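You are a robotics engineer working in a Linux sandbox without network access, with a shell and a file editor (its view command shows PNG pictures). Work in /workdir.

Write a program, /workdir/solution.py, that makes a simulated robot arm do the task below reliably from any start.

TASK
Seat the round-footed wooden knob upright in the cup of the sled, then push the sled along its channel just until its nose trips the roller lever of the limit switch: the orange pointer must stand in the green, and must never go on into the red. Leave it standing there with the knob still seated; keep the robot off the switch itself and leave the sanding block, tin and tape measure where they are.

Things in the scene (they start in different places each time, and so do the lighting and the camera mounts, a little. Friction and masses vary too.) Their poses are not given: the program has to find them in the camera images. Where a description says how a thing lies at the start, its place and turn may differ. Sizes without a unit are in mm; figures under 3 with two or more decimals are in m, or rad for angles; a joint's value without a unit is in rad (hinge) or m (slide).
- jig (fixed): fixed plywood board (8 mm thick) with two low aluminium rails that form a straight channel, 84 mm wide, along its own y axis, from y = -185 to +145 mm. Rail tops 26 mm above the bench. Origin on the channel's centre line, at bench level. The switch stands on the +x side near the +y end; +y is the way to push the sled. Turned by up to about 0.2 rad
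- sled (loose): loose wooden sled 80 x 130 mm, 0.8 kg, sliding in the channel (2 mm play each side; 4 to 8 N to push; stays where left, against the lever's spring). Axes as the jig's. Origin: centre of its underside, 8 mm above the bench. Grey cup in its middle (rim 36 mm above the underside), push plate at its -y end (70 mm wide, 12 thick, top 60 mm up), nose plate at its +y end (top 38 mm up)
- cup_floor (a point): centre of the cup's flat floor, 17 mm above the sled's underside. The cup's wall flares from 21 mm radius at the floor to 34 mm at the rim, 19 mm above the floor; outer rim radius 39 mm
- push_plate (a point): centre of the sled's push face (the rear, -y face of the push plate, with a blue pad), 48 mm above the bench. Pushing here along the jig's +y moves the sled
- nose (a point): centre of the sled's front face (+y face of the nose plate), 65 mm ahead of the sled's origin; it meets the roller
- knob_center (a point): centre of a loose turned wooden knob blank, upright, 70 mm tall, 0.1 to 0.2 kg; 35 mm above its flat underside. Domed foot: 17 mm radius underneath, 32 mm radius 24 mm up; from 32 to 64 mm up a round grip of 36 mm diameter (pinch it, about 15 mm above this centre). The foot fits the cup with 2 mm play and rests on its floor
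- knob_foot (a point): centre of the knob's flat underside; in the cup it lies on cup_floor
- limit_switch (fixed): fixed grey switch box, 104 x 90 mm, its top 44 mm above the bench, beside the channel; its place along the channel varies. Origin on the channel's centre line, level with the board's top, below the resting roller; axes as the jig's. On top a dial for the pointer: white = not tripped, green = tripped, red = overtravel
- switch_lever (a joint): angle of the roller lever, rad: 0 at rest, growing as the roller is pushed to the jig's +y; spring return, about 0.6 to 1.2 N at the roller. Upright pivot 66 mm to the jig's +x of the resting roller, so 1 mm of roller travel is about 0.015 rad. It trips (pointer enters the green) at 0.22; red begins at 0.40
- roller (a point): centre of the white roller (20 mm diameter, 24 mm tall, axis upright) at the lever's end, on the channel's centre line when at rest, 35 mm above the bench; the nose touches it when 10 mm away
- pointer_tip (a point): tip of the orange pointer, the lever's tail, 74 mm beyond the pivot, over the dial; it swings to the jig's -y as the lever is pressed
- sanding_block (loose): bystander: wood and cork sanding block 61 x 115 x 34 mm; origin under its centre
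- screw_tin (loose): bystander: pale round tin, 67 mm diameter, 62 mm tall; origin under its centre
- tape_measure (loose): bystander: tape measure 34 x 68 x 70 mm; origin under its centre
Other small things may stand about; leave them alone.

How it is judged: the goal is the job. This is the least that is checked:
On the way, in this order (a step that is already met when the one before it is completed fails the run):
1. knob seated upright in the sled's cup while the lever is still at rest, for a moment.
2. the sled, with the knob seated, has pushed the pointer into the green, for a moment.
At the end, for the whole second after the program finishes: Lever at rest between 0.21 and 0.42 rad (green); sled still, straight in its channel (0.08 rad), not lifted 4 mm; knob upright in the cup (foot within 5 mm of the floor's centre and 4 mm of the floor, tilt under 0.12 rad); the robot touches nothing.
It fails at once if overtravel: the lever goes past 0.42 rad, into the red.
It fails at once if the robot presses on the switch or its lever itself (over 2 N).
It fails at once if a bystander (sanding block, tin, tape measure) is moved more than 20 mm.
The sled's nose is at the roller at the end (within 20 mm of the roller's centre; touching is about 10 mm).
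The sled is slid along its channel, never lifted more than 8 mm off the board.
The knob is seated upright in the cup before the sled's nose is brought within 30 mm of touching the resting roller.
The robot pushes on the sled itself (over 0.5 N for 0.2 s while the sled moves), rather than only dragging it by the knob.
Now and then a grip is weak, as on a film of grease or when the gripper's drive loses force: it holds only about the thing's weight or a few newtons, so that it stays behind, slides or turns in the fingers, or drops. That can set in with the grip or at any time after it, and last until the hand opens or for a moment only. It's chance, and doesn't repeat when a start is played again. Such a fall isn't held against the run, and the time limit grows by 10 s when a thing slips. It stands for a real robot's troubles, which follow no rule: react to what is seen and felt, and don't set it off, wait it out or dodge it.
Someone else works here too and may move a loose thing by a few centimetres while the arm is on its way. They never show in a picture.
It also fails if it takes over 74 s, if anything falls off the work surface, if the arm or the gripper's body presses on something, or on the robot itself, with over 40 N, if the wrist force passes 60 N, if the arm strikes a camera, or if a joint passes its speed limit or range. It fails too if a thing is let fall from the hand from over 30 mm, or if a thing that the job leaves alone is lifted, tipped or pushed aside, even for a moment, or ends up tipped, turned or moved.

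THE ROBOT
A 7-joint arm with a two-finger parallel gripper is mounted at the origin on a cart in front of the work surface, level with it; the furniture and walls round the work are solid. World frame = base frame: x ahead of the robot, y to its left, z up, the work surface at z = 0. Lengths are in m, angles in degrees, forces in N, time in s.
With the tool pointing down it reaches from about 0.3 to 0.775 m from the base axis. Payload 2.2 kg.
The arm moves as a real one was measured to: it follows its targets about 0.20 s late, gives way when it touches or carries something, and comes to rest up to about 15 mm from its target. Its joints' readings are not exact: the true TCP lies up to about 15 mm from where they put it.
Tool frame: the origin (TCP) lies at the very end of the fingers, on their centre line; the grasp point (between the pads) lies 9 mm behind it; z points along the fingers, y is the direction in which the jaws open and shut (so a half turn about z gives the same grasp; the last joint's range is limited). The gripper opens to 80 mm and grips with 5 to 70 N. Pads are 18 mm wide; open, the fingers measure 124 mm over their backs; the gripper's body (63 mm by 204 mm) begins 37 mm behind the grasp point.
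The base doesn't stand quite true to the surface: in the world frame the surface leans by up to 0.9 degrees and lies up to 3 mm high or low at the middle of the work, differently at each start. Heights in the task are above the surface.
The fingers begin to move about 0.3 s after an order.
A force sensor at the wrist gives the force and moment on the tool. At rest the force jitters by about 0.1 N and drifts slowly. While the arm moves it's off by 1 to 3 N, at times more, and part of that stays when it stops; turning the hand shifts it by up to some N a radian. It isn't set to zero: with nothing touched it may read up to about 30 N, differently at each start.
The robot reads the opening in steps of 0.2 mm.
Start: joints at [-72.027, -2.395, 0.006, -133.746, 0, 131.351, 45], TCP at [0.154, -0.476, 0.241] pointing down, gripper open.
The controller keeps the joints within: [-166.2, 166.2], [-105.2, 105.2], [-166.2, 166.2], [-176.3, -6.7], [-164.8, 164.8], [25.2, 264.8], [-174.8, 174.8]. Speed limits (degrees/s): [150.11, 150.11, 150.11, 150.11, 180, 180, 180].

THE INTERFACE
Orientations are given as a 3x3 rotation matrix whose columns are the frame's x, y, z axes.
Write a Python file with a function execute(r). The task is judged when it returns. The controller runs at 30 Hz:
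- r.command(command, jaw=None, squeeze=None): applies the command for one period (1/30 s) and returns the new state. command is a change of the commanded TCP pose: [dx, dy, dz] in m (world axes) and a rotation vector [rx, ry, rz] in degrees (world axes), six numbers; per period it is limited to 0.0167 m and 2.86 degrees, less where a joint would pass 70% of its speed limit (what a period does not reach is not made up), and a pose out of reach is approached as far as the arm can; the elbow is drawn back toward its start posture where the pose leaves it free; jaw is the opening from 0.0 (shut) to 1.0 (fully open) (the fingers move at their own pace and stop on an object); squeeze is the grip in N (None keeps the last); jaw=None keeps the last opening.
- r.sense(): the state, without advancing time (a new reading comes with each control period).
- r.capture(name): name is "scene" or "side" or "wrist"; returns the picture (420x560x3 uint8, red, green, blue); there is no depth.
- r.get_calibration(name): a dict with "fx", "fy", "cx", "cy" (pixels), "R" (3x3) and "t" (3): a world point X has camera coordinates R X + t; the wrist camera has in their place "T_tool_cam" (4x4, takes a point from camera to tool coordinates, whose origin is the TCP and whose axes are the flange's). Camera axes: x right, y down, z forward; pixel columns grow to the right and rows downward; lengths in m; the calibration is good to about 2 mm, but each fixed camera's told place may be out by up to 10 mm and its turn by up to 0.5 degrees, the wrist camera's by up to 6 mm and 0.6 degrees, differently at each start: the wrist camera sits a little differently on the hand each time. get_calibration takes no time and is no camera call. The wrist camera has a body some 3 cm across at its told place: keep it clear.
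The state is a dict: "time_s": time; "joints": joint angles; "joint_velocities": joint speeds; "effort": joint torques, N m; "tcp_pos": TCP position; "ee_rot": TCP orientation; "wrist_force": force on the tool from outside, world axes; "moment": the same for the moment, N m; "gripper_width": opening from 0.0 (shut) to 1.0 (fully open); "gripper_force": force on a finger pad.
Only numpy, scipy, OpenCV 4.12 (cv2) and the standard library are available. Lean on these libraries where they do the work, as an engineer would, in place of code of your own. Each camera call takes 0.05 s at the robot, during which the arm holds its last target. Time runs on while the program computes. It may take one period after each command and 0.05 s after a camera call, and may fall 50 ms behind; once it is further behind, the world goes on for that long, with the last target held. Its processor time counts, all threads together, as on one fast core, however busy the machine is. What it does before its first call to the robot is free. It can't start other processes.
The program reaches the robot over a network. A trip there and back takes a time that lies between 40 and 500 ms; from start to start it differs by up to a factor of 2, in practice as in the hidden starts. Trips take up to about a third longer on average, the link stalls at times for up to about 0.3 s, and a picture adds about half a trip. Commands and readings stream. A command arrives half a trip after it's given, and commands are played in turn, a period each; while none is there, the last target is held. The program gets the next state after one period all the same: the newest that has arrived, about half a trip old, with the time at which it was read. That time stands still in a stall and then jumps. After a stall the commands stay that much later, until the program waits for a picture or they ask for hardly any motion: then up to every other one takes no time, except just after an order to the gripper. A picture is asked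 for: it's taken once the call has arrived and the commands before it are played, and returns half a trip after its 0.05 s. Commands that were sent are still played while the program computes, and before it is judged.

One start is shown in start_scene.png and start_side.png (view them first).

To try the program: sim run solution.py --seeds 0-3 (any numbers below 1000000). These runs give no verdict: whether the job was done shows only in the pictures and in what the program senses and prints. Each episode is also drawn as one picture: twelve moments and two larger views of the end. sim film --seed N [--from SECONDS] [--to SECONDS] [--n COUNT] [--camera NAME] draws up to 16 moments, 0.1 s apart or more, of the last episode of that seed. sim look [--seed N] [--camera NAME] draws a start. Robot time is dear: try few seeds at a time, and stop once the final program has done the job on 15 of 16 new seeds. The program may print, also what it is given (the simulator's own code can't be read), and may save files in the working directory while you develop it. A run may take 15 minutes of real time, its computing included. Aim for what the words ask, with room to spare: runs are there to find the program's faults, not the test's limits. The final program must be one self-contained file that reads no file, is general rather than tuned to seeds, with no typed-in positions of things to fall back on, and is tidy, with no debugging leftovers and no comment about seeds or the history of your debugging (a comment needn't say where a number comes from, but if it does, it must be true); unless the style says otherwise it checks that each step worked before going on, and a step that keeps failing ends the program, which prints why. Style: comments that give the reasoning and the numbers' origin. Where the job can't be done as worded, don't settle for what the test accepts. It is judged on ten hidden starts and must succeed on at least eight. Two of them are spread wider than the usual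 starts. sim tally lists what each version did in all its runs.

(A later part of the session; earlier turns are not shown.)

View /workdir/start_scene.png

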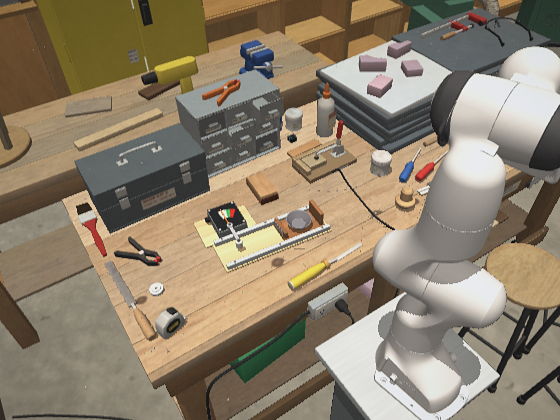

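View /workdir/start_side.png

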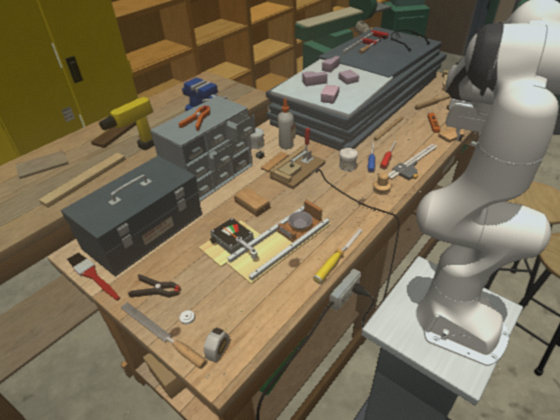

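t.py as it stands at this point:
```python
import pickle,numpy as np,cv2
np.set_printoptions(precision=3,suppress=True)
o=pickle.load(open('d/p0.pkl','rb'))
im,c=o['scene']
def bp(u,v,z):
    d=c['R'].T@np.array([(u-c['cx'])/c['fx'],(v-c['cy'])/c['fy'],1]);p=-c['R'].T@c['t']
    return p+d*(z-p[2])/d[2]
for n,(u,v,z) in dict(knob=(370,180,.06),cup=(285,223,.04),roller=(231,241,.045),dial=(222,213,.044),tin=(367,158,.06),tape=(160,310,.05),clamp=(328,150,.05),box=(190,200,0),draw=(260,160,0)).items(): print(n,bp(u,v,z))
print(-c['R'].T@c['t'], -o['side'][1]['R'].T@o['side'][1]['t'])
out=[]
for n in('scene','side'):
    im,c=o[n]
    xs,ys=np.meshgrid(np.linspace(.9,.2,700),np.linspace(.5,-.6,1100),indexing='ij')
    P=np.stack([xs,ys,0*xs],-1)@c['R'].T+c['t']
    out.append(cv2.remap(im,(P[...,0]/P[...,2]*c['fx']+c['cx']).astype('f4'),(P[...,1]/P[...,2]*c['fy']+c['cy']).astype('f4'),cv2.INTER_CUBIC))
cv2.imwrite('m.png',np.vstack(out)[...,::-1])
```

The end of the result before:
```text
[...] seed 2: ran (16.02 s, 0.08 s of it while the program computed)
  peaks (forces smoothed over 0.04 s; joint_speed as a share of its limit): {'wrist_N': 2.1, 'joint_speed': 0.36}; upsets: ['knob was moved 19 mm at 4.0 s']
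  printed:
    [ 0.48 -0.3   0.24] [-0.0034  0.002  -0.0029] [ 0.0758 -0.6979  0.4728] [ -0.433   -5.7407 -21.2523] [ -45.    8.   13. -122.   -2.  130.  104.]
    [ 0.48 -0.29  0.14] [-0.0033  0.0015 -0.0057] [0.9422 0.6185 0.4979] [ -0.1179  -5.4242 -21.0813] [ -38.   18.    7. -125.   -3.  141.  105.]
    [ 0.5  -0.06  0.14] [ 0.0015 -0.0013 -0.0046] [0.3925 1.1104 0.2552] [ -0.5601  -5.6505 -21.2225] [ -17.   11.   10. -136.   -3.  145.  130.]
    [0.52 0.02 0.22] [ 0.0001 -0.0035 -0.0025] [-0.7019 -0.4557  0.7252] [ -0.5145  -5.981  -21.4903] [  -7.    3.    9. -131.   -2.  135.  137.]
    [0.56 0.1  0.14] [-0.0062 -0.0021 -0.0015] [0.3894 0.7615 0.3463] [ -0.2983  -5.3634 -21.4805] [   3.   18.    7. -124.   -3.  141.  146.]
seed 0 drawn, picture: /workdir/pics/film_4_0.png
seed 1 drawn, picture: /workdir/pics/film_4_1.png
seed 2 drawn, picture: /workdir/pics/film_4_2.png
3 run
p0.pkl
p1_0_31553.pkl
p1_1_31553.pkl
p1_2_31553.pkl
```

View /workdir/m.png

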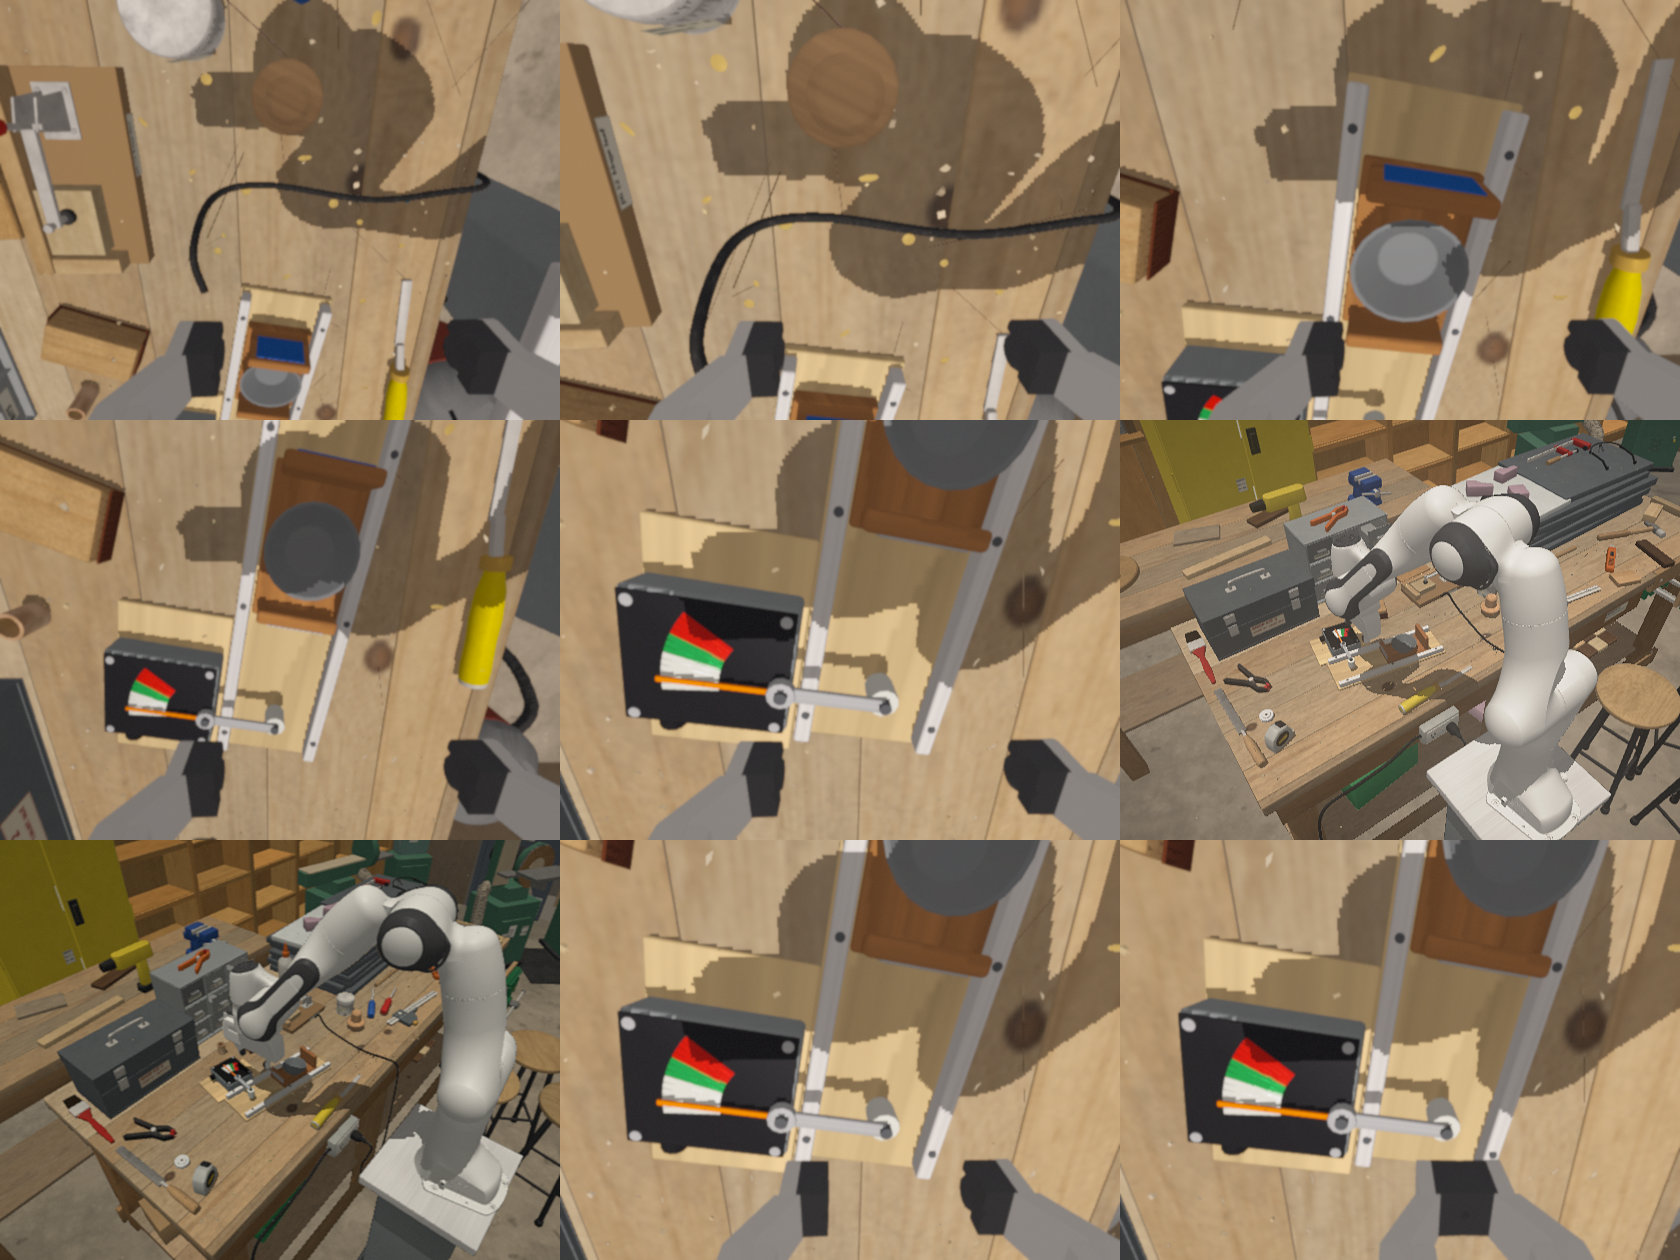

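```bash
cd /workdir; python3 -c "
import pickle,glob,cv2,numpy as np
rows=[]
for f in sorted(glob.glob('d/p1_*')):
    cal,sh,log=pickle.load(open(f,'rb'))
    im=sh[4][1]; L=np.log(cv2.GaussianBlur(im.astype('f4'),(0,0),1)+4)
    a=np.clip((L[...,0]-L[...,1])*500,0,255).astype('u1')
    rows.append(np.hstack([im,cv2.cvtColor(a,cv2.COLOR_GRAY2RGB),sh[5][1]]))
cv2.imwrite('m.png',np.vstack(rows)[...,::-1])
rows=[]
for f in sorted(glob.glob('d/p1_*')):
    cal,sh,log=pickle.load(open(f,'rb'))
    rows.append(np.hstack([cv2.resize(sh[i][1][290:,120:],None,fx=2,fy=2,interpolation=cv2.INTER_CUBIC) for i in (7,11)]))
cv2.imwrite('m2.png',np.vstack(rows)[...,::-1])
for P,R,s in log[:70:2]: print(round(s['time_s'],2),P.round(4),s['tcp_pos'].round(4),s['wrist_force'].round(1))
print([ (round(s[2]['gripper_width'],3)) for s in sh])
print([ (round(s[2]['time_s'],2),round(s[2]['gripper_width'],3)) for s in log[-90::3]])
print(cal['wrist'])
"
```

View /workdir/m.png

View /workdir/m2.png

```text
0.68 [ 0.1547 -0.4751  0.2409] [ 0.1543 -0.4753  0.2409] [ -0.6  -5.3 -21.4]
0.75 [ 0.158  -0.4733  0.2408] [ 0.1543 -0.4753  0.2409] [ -0.5  -5.5 -21.3]
0.82 [ 0.1645 -0.4698  0.2408] [ 0.1542 -0.4753  0.2409] [ -0.4  -5.3 -21.3]
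0.89 [ 0.1742 -0.4646  0.2408] [ 0.1543 -0.4753  0.2409] [ -0.7  -5.6 -21.1]
0.96 [ 0.1867 -0.4578  0.2408] [ 0.155  -0.475   0.2408] [ -1.2  -5.8 -20.6]
1.02 [ 0.202  -0.4496  0.2407] [ 0.157  -0.4742  0.2406] [ -1.1  -6.1 -20.6]
1.07 [ 0.2195 -0.4402  0.2407] [ 0.1609 -0.4724  0.2402] [ -2.   -6.8 -20.6]
1.15 [ 0.2391 -0.4297  0.2406] [ 0.17   -0.4684  0.2394] [ -2.2  -6.9 -20. ]
1.23 [ 0.2602 -0.4183  0.2406] [ 0.184  -0.4621  0.2384] [ -2.7  -7.2 -20.9]
1.29 [ 0.2825 -0.4063  0.2405] [ 0.2    -0.4546  0.2376] [ -0.7  -8.  -21.2]
1.36 [ 0.3055 -0.3939  0.2405] [ 0.2189 -0.4453  0.2372] [ -2.1  -6.8 -23.6]
1.43 [ 0.3287 -0.3814  0.2404] [ 0.2397 -0.4344  0.237 ] [ -0.7  -7.6 -23.1]
1.47 [ 0.3517 -0.369   0.2403] [ 0.2532 -0.4266  0.237 ] [ -0.1  -5.7 -23.2]
1.55 [ 0.374  -0.357   0.2403] [ 0.2806 -0.4092  0.2369] [ -0.1  -5.2 -22.7]
1.62 [ 0.3952 -0.3456  0.2402] [ 0.3052 -0.3922  0.2375] [ -0.   -6.  -22.9]
1.68 [ 0.4147 -0.3351  0.2402] [ 0.3243 -0.3791  0.2384] [ -0.4  -5.8 -22.5]
1.74 [ 0.4323 -0.3257  0.2401] [ 0.3434 -0.3665  0.2396] [ -0.9  -6.3 -21.6]
1.82 [ 0.4475 -0.3175  0.2401] [ 0.3702 -0.3497  0.2411] [  1.   -4.9 -22.5]
1.89 [ 0.4601 -0.3107  0.2401] [ 0.3907 -0.3373  0.2419] [ -0.4  -5.2 -19.5]
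1.95 [ 0.4697 -0.3055  0.24  ] [ 0.4075 -0.3276  0.2422] [ -2.   -4.9 -21.3]
2.02 [ 0.4763 -0.302   0.24  ] [ 0.4248 -0.3179  0.2422] [ -1.4  -4.  -21.4]
2.08 [ 0.4796 -0.3002  0.24  ] [ 0.438  -0.3106  0.2418] [  0.8  -5.1 -22.3]
2.16 [ 0.48 -0.3   0.24] [ 0.4538 -0.3025  0.2409] [  0.3  -4.7 -21.2]
2.22 [ 0.48 -0.3   0.24] [ 0.4624 -0.2984  0.2402] [  0.1  -4.3 -21.9]
2.28 [ 0.48 -0.3   0.24] [ 0.4698 -0.2951  0.2393] [  1.2  -5.3 -21.5]
2.36 [ 0.48 -0.3   0.24] [ 0.4749 -0.2934  0.2384] [  0.   -4.9 -21.4]
2.42 [ 0.48 -0.3   0.24] [ 0.4768 -0.2934  0.2378] [ -0.5  -5.1 -21.3]
2.48 [ 0.48 -0.3   0.24] [ 0.4773 -0.2942  0.2373] [ -0.6  -5.7 -21.8]
2.55 [ 0.48 -0.3   0.24] [ 0.4771 -0.2958  0.2371] [ -0.9  -5.7 -21.6]
2.62 [ 0.48 -0.3   0.24] [ 0.4766 -0.2972  0.2371] [ -0.7  -6.  -21.2]
2.69 [ 0.48 -0.3   0.24] [ 0.4763 -0.2979  0.2372] [ -0.7  -5.8 -21.1]
2.76 [ 0.48 -0.3   0.24] [ 0.4762 -0.2982  0.2373] [ -0.3  -5.6 -21.2]
2.83 [ 0.48 -0.3   0.24] [ 0.4763 -0.2982  0.2373] [ -0.6  -5.8 -21.2]
2.88 [ 0.48 -0.3   0.24] [ 0.4764 -0.2981  0.2373] [ -0.5  -5.6 -21.3]
2.95 [ 0.48 -0.3   0.24] [ 0.4765 -0.298   0.2372] [ -0.6  -5.8 -21.1]
[1.0, 1.0, 1.0, 1.0, 1.0, 1.0, 1.0, 1.0, 1.0, 1.0, 0.599, 0.005]
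[(11.33, 1.0), (11.42, 1.0), (11.54, 1.0), (11.63, 1.0), (11.73, 0.972), (11.82, 0.874), (11.93, 0.753), (12.03, 0.635), (12.13, 0.604), (12.24, 0.599), (12.34, 0.599), (12.44, 0.599), (12.54, 0.599), (12.63, 0.599), (12.73, 0.599), (13.03, 0.599), (13.12, 0.599), (13.22, 0.599), (13.32, 0.599), (13.43, 0.573), (13.53, 0.465), (13.62, 0.352), (13.72, 0.239), (13.82, 0.116), (13.93, 0.015), (14.03, 0.005), (14.12, 0.005), (14.23, 0.005), (14.33, 0.005), (14.42, 0.005)]
{'fx': 315.53334912338187, 'fy': 315.53334912338187, 'cx': 279.46009211892476, 'cy': 212.17435476318815, 'T_tool_cam': array([[ 8.39063161e-04, -9.32237977e-01, -3.61844787e-01,
         7.91888690e-02],
       [ 9.99999430e-01,  1.02112508e-03, -3.11926280e-04,
        -1.85000880e-02],
       [ 6.60278312e-04, -3.61844319e-01,  9.32238303e-01,
        -9.27863734e-02],
       [ 0.00000000e+00,  0.00000000e+00,  0.00000000e+00,
         1.00000000e+00]])}
```

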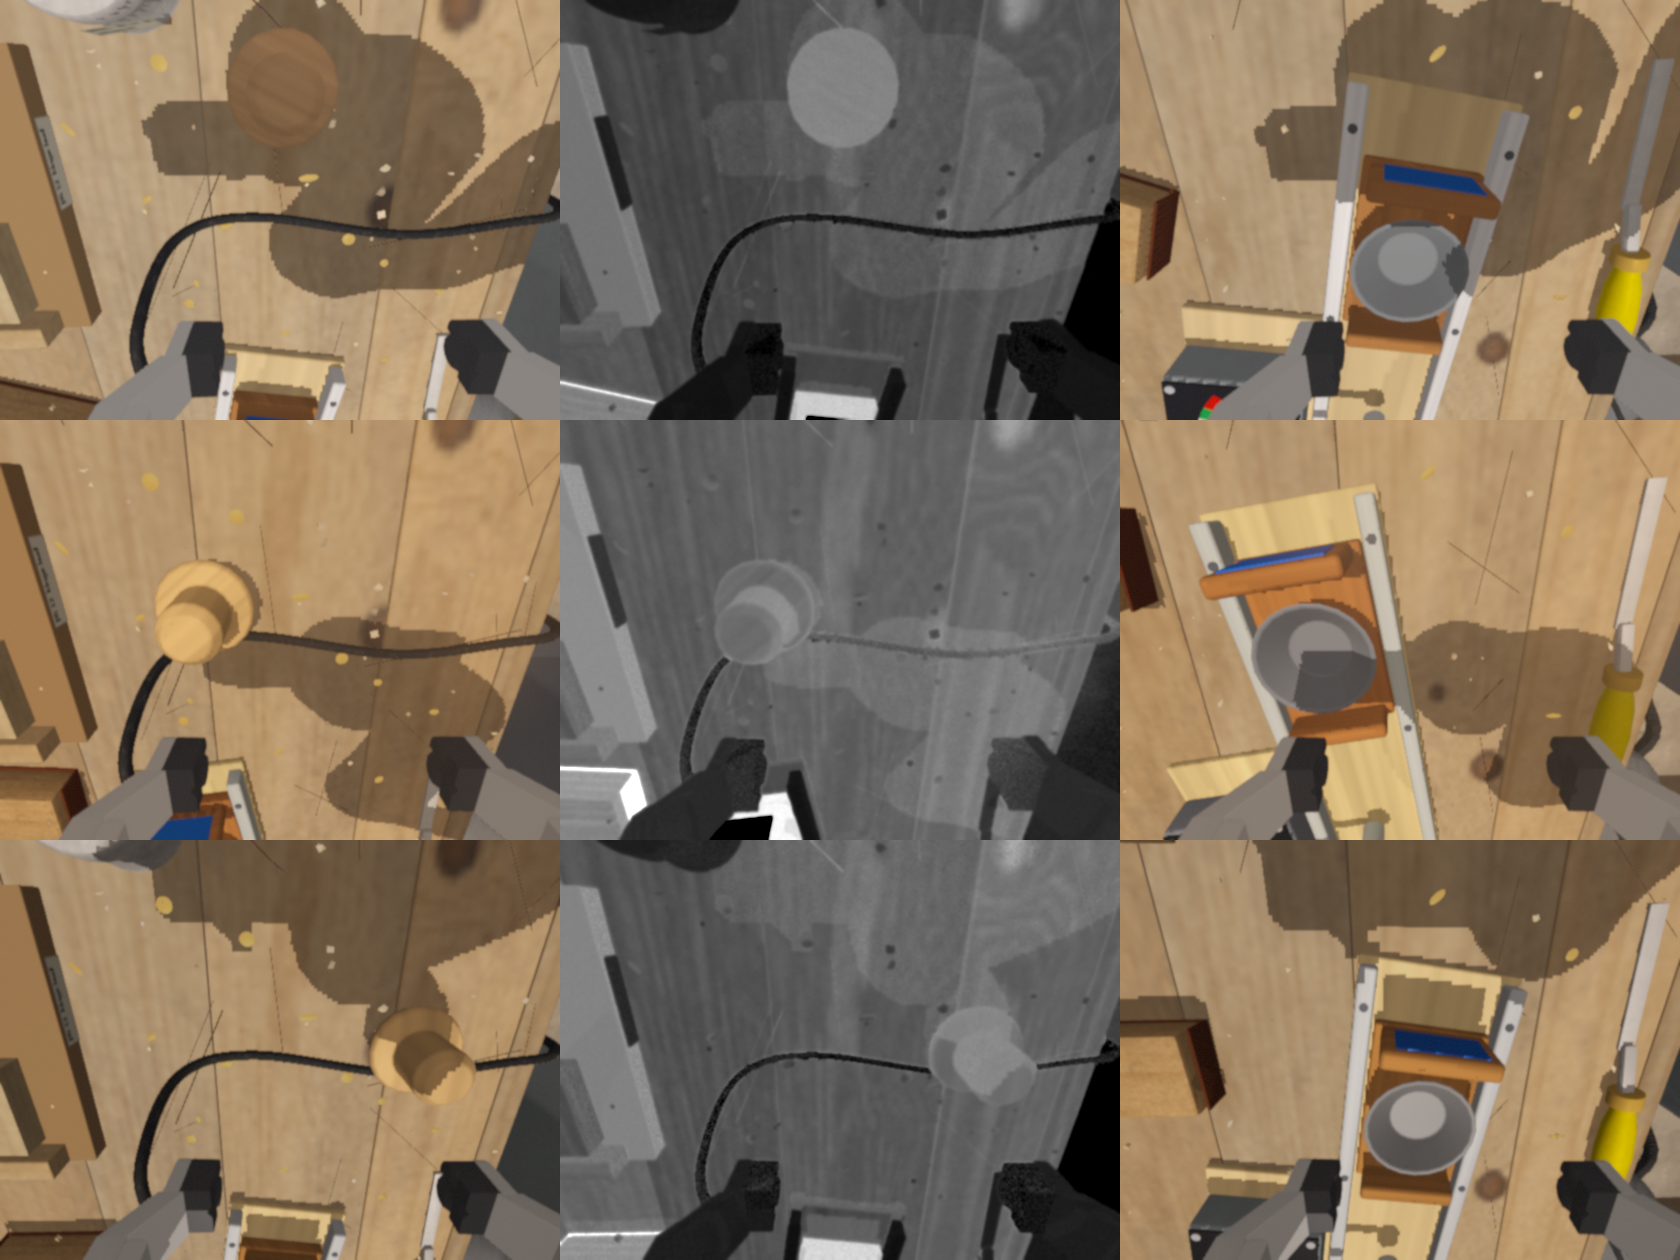

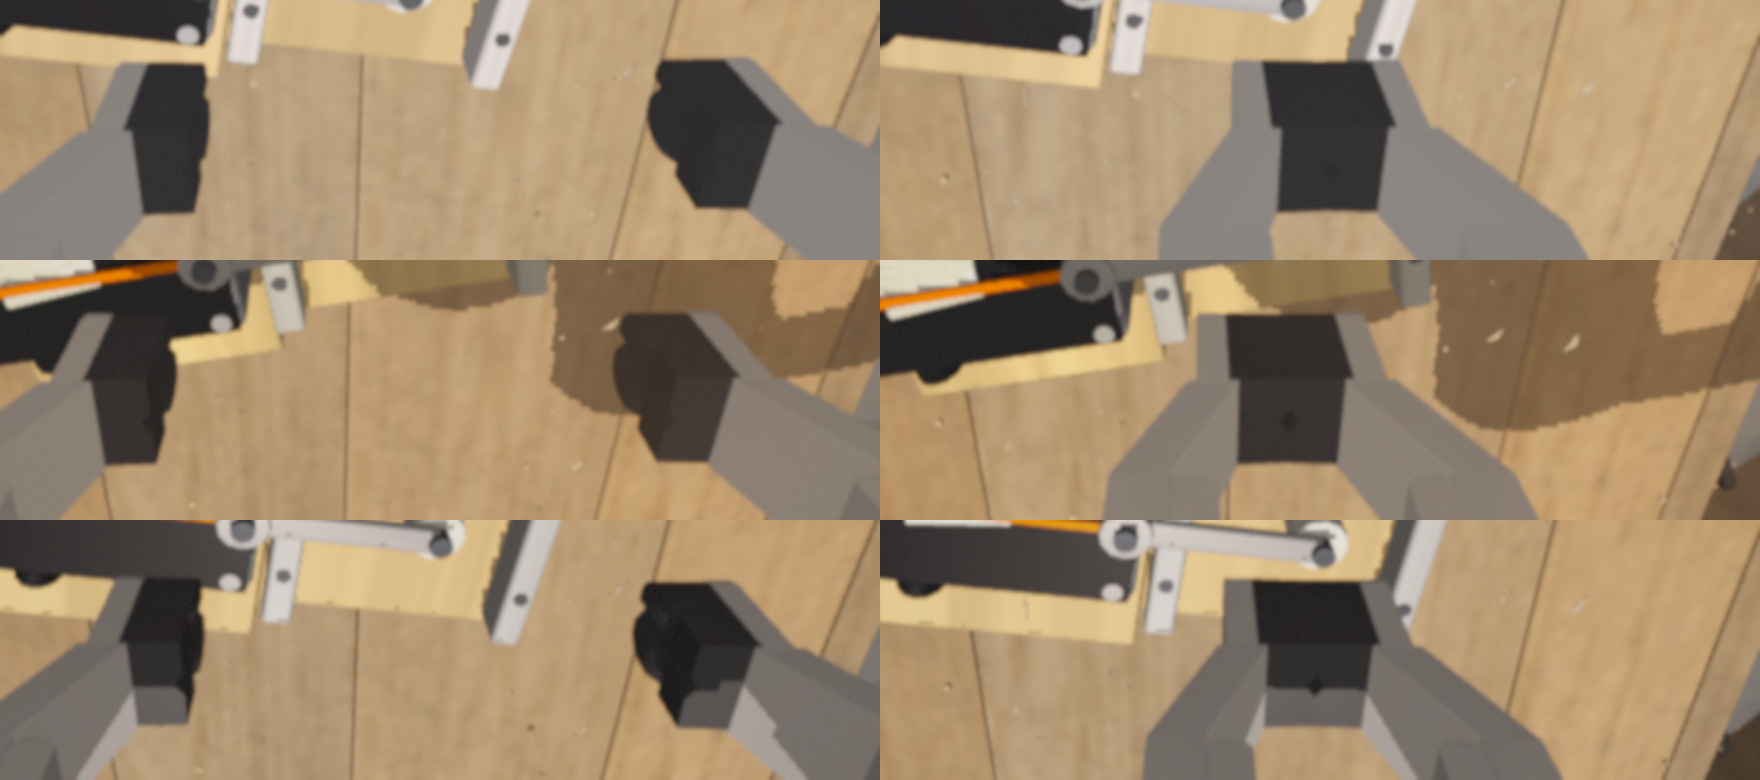

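```bash
cd /workdir; cat > dev.py <<'E'
import pickle,glob,cv2,numpy as np
np.set_printoptions(precision=4,suppress=True,linewidth=150)
def load(k): return pickle.load(open(glob.glob(f'/workdir/d/p1_{k}_*')[0],'rb'))
def save(ims,cols,name='m.png'):
    h=max(i.shape[0] for i in ims);w=max(i.shape[1] for i in ims)
    ims=[cv2.copyMakeBorder(i,0,h-i.shape[0],0,w-i.shape[1],0) for i in ims]
    while len(ims)%cols: ims.append(ims[0]*0)
    cv2.imwrite('/workdir/'+name,np.vstack([np.hstack(ims[i:i+cols]) for i in range(0,len(ims),cols)])[...,::-1])
def zoom(im,x,y,w,h,k): return cv2.resize(im[y:y+h,x:x+w],None,fx=k,fy=k,interpolation=cv2.INTER_CUBIC)
E
python3 -c "
from dev import *
for k in range(3): print(load(k)[0]['scene'],load(k)[0]['side'])
a,b,c=load(0)[1],load(1)[1],load(2)[1]
save([zoom(b[4][1],130,120,150,150,5),zoom(c[4][1],350,140,150,150,5),zoom(b[0][1],322,155,50,50,15),zoom(c[0][1],350,185,50,50,15)],2)
save([zoom(a[7][1],40,130,360,220,4),zoom(c[5][1],200,110,240,290,3)],1,'m2.png')
"
```

View /workdir/m.png

View /workdir/m2.png

```text
{'fx': 482.2157381990701, 'fy': 482.2157381990701, 'cx': 280.4699012907996, 'cy': 212.87990775026643, 'R': array([[-0.5728, -0.8192, -0.0282],
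       [-0.5713,  0.4237, -0.7029],
       [ 0.5878, -0.3865, -0.7107]]), 't': array([0.2724, 0.3524, 1.162 ])} {'fx': 426.71567747216386, 'fy': 426.71567747216386, 'cx': 287.10463894408423, 'cy': 212.6377031374943, 'R': array([[-0.772 , -0.6354, -0.0158],
       [-0.4116,  0.5188, -0.7493],
       [ 0.4843, -0.572 , -0.662 ]]), 't': array([0.3962, 0.2782, 1.0903])}
{'fx': 482.2157381990701, 'fy': 482.2157381990701, 'cx': 280.4699012907996, 'cy': 212.87990775026643, 'R': array([[-0.5362, -0.8441,  0.0009],
       [-0.5987,  0.3795, -0.7054],
       [ 0.595 , -0.3787, -0.7089]]), 't': array([0.3073, 0.3775, 1.1519])} {'fx': 426.71567747216386, 'fy': 426.71567747216386, 'cx': 287.10463894408423, 'cy': 212.6377031374943, 'R': array([[-0.7846, -0.62  ,  0.0066],
       [-0.4221,  0.5264, -0.7381],
       [ 0.4541, -0.5819, -0.6747]]), 't': array([0.3936, 0.2824, 1.1151])}
{'fx': 482.2157381990701, 'fy': 482.2157381990701, 'cx': 280.4699012907996, 'cy': 212.87990775026643, 'R': array([[-0.543 , -0.8396, -0.0127],
       [-0.59  ,  0.3922, -0.7057],
       [ 0.5976, -0.3757, -0.7084]]), 't': array([0.2717, 0.3602, 1.1626])} {'fx': 426.71567747216386, 'fy': 426.71567747216386, 'cx': 287.10463894408423, 'cy': 212.6377031374943, 'R': array([[-0.7639, -0.6445, -0.0322],
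       [-0.4136,  0.5272, -0.7423],
       [ 0.4954, -0.5537, -0.6693]]), 't': array([0.4357, 0.2859, 1.0851])}
```

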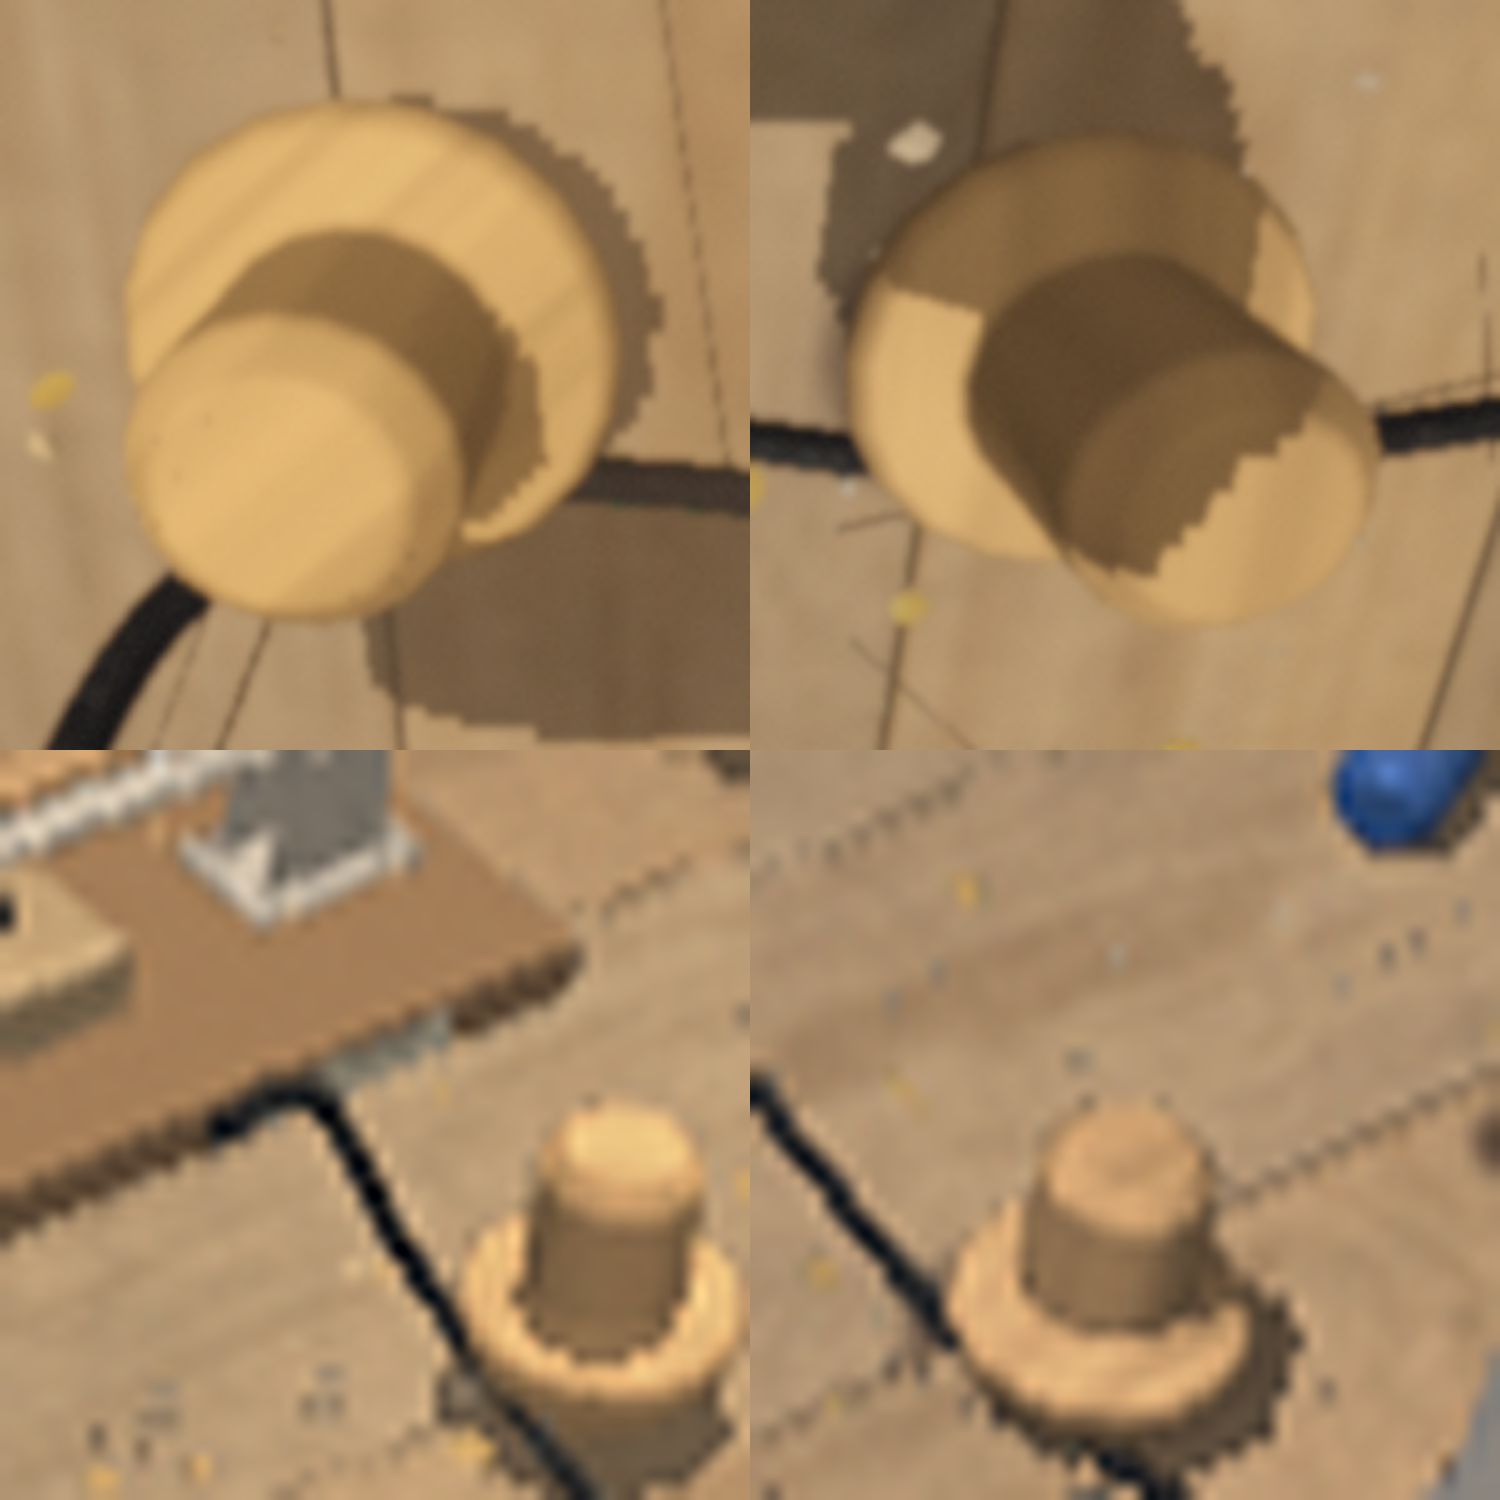

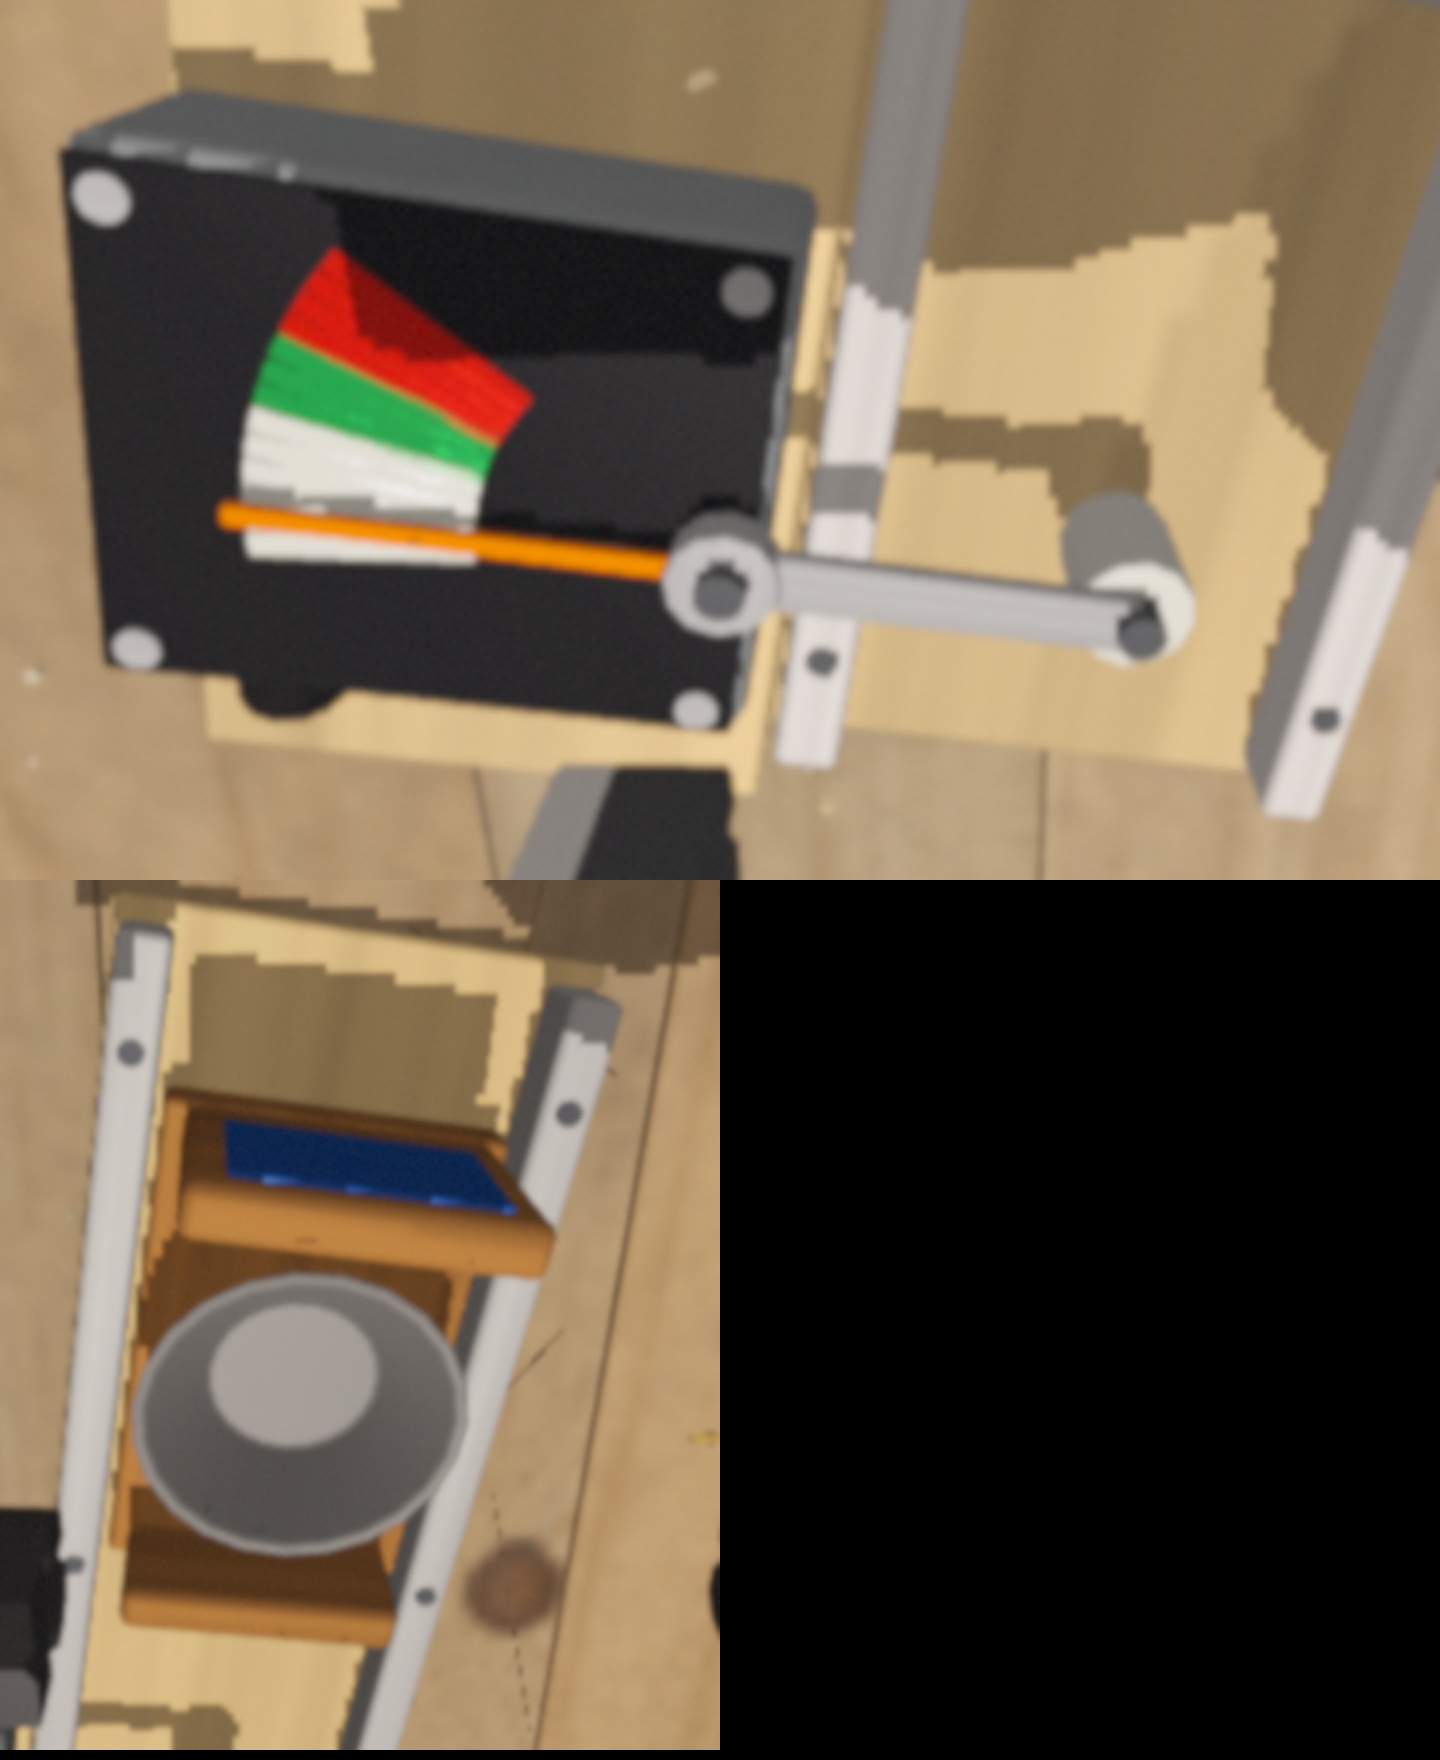

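```bash
cd /workdir; cat > t.py <<'E'
from dev import *
from scipy.optimize import least_squares
from scipy.spatial.transform import Rotation as Ro
def cam(cal,s):
    T=np.eye(4);T[:3,:3]=s['ee_rot'];T[:3,3]=s['tcp_pos'];return T@cal['T_tool_cam']
cal,sh,log=load(0);c=cal['wrist']
def bp(T,u,v,z):
    d=T[:3,:3]@np.array([(u-c['cx'])/c['fx'],(v-c['cy'])/c['fy'],1]);p=T[:3,3]
    return p+d*(z-p[2])/d[2]
T=cam(c,sh[7][2])
f=lambda x,y,z:bp(T,40+(x+.5)/4-.5,130+(y+.5)/4-.5,z)*1000
for n,a in dict(b0=(62,150,.044),b1=(792,260,.044),b2=(728,730,.044),b3=(108,664,.044),ro=(335,246,.044),ri=(535,398,.044),rgo=(279,332,.044),rgi=(497,447,.044),gwo=(251,403,.044),gwi=(486,482,.044),wo=(246,558,.044),wi=(476,566,.044),tip=(219,514,.048),pb=(662,566,.048),piv=(720,580,.054),rol=(1135,612,.047),r1=(778,762,.026),r2=(835,767,.026),r3=(1265,813,.026),r4=(1315,819,.026)).items(): print(n,f(*a))
ims=[]
for k in range(3):
  cal,sh,log=load(k)
  T=np.linalg.inv(cam(c,sh[6][2]))
  xs,ys=np.meshgrid(np.linspace(.72,.40,640),np.linspace(.24,-.16,800),indexing='ij')
  for z in (.026,.044):
    P=np.stack([xs,ys,0*xs+z],-1)@T[:3,:3].T+T[:3,3]
    ims.append(cv2.remap(sh[6][1],(P[...,0]/P[...,2]*c['fx']+c['cx']).astype('f4'),(P[...,1]/P[...,2]*c['fy']+c['cy']).astype('f4'),cv2.INTER_CUBIC))
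save(ims,2)
E
python3 t.py
```

View /workdir/m.png

```text
b0 [705.3417  62.7863  44.    ]
b1 [597.6615  79.7441  44.    ]
b2 [612.9586 168.9598  44.    ]
b3 [720.3948 154.4097  44.    ]
ro [667.5769  77.6444  44.    ]
ri [639.9958 103.221   44.    ]
rgo [678.8011  91.8467  44.    ]
rgi [647.2093 112.0257  44.    ]
gwo [685.6054 104.1395  44.    ]
gwi [649.8416 118.4828  44.    ]
wo [692.1418 132.976   44.    ]
wi [653.6331 134.593   44.    ]
tip [692.3298 122.2069  48.    ]
pb [621.0706 132.1307  48.    ]
piv [610.3667 131.0222  54.    ]
rol [541.3339 141.9853  47.    ]
r1 [607.1809 191.4331  26.    ]
r2 [595.8157 192.7233  26.    ]
r3 [508.0356 204.8089  26.    ]
r4 [497.5582 206.4188  26.    ]
```

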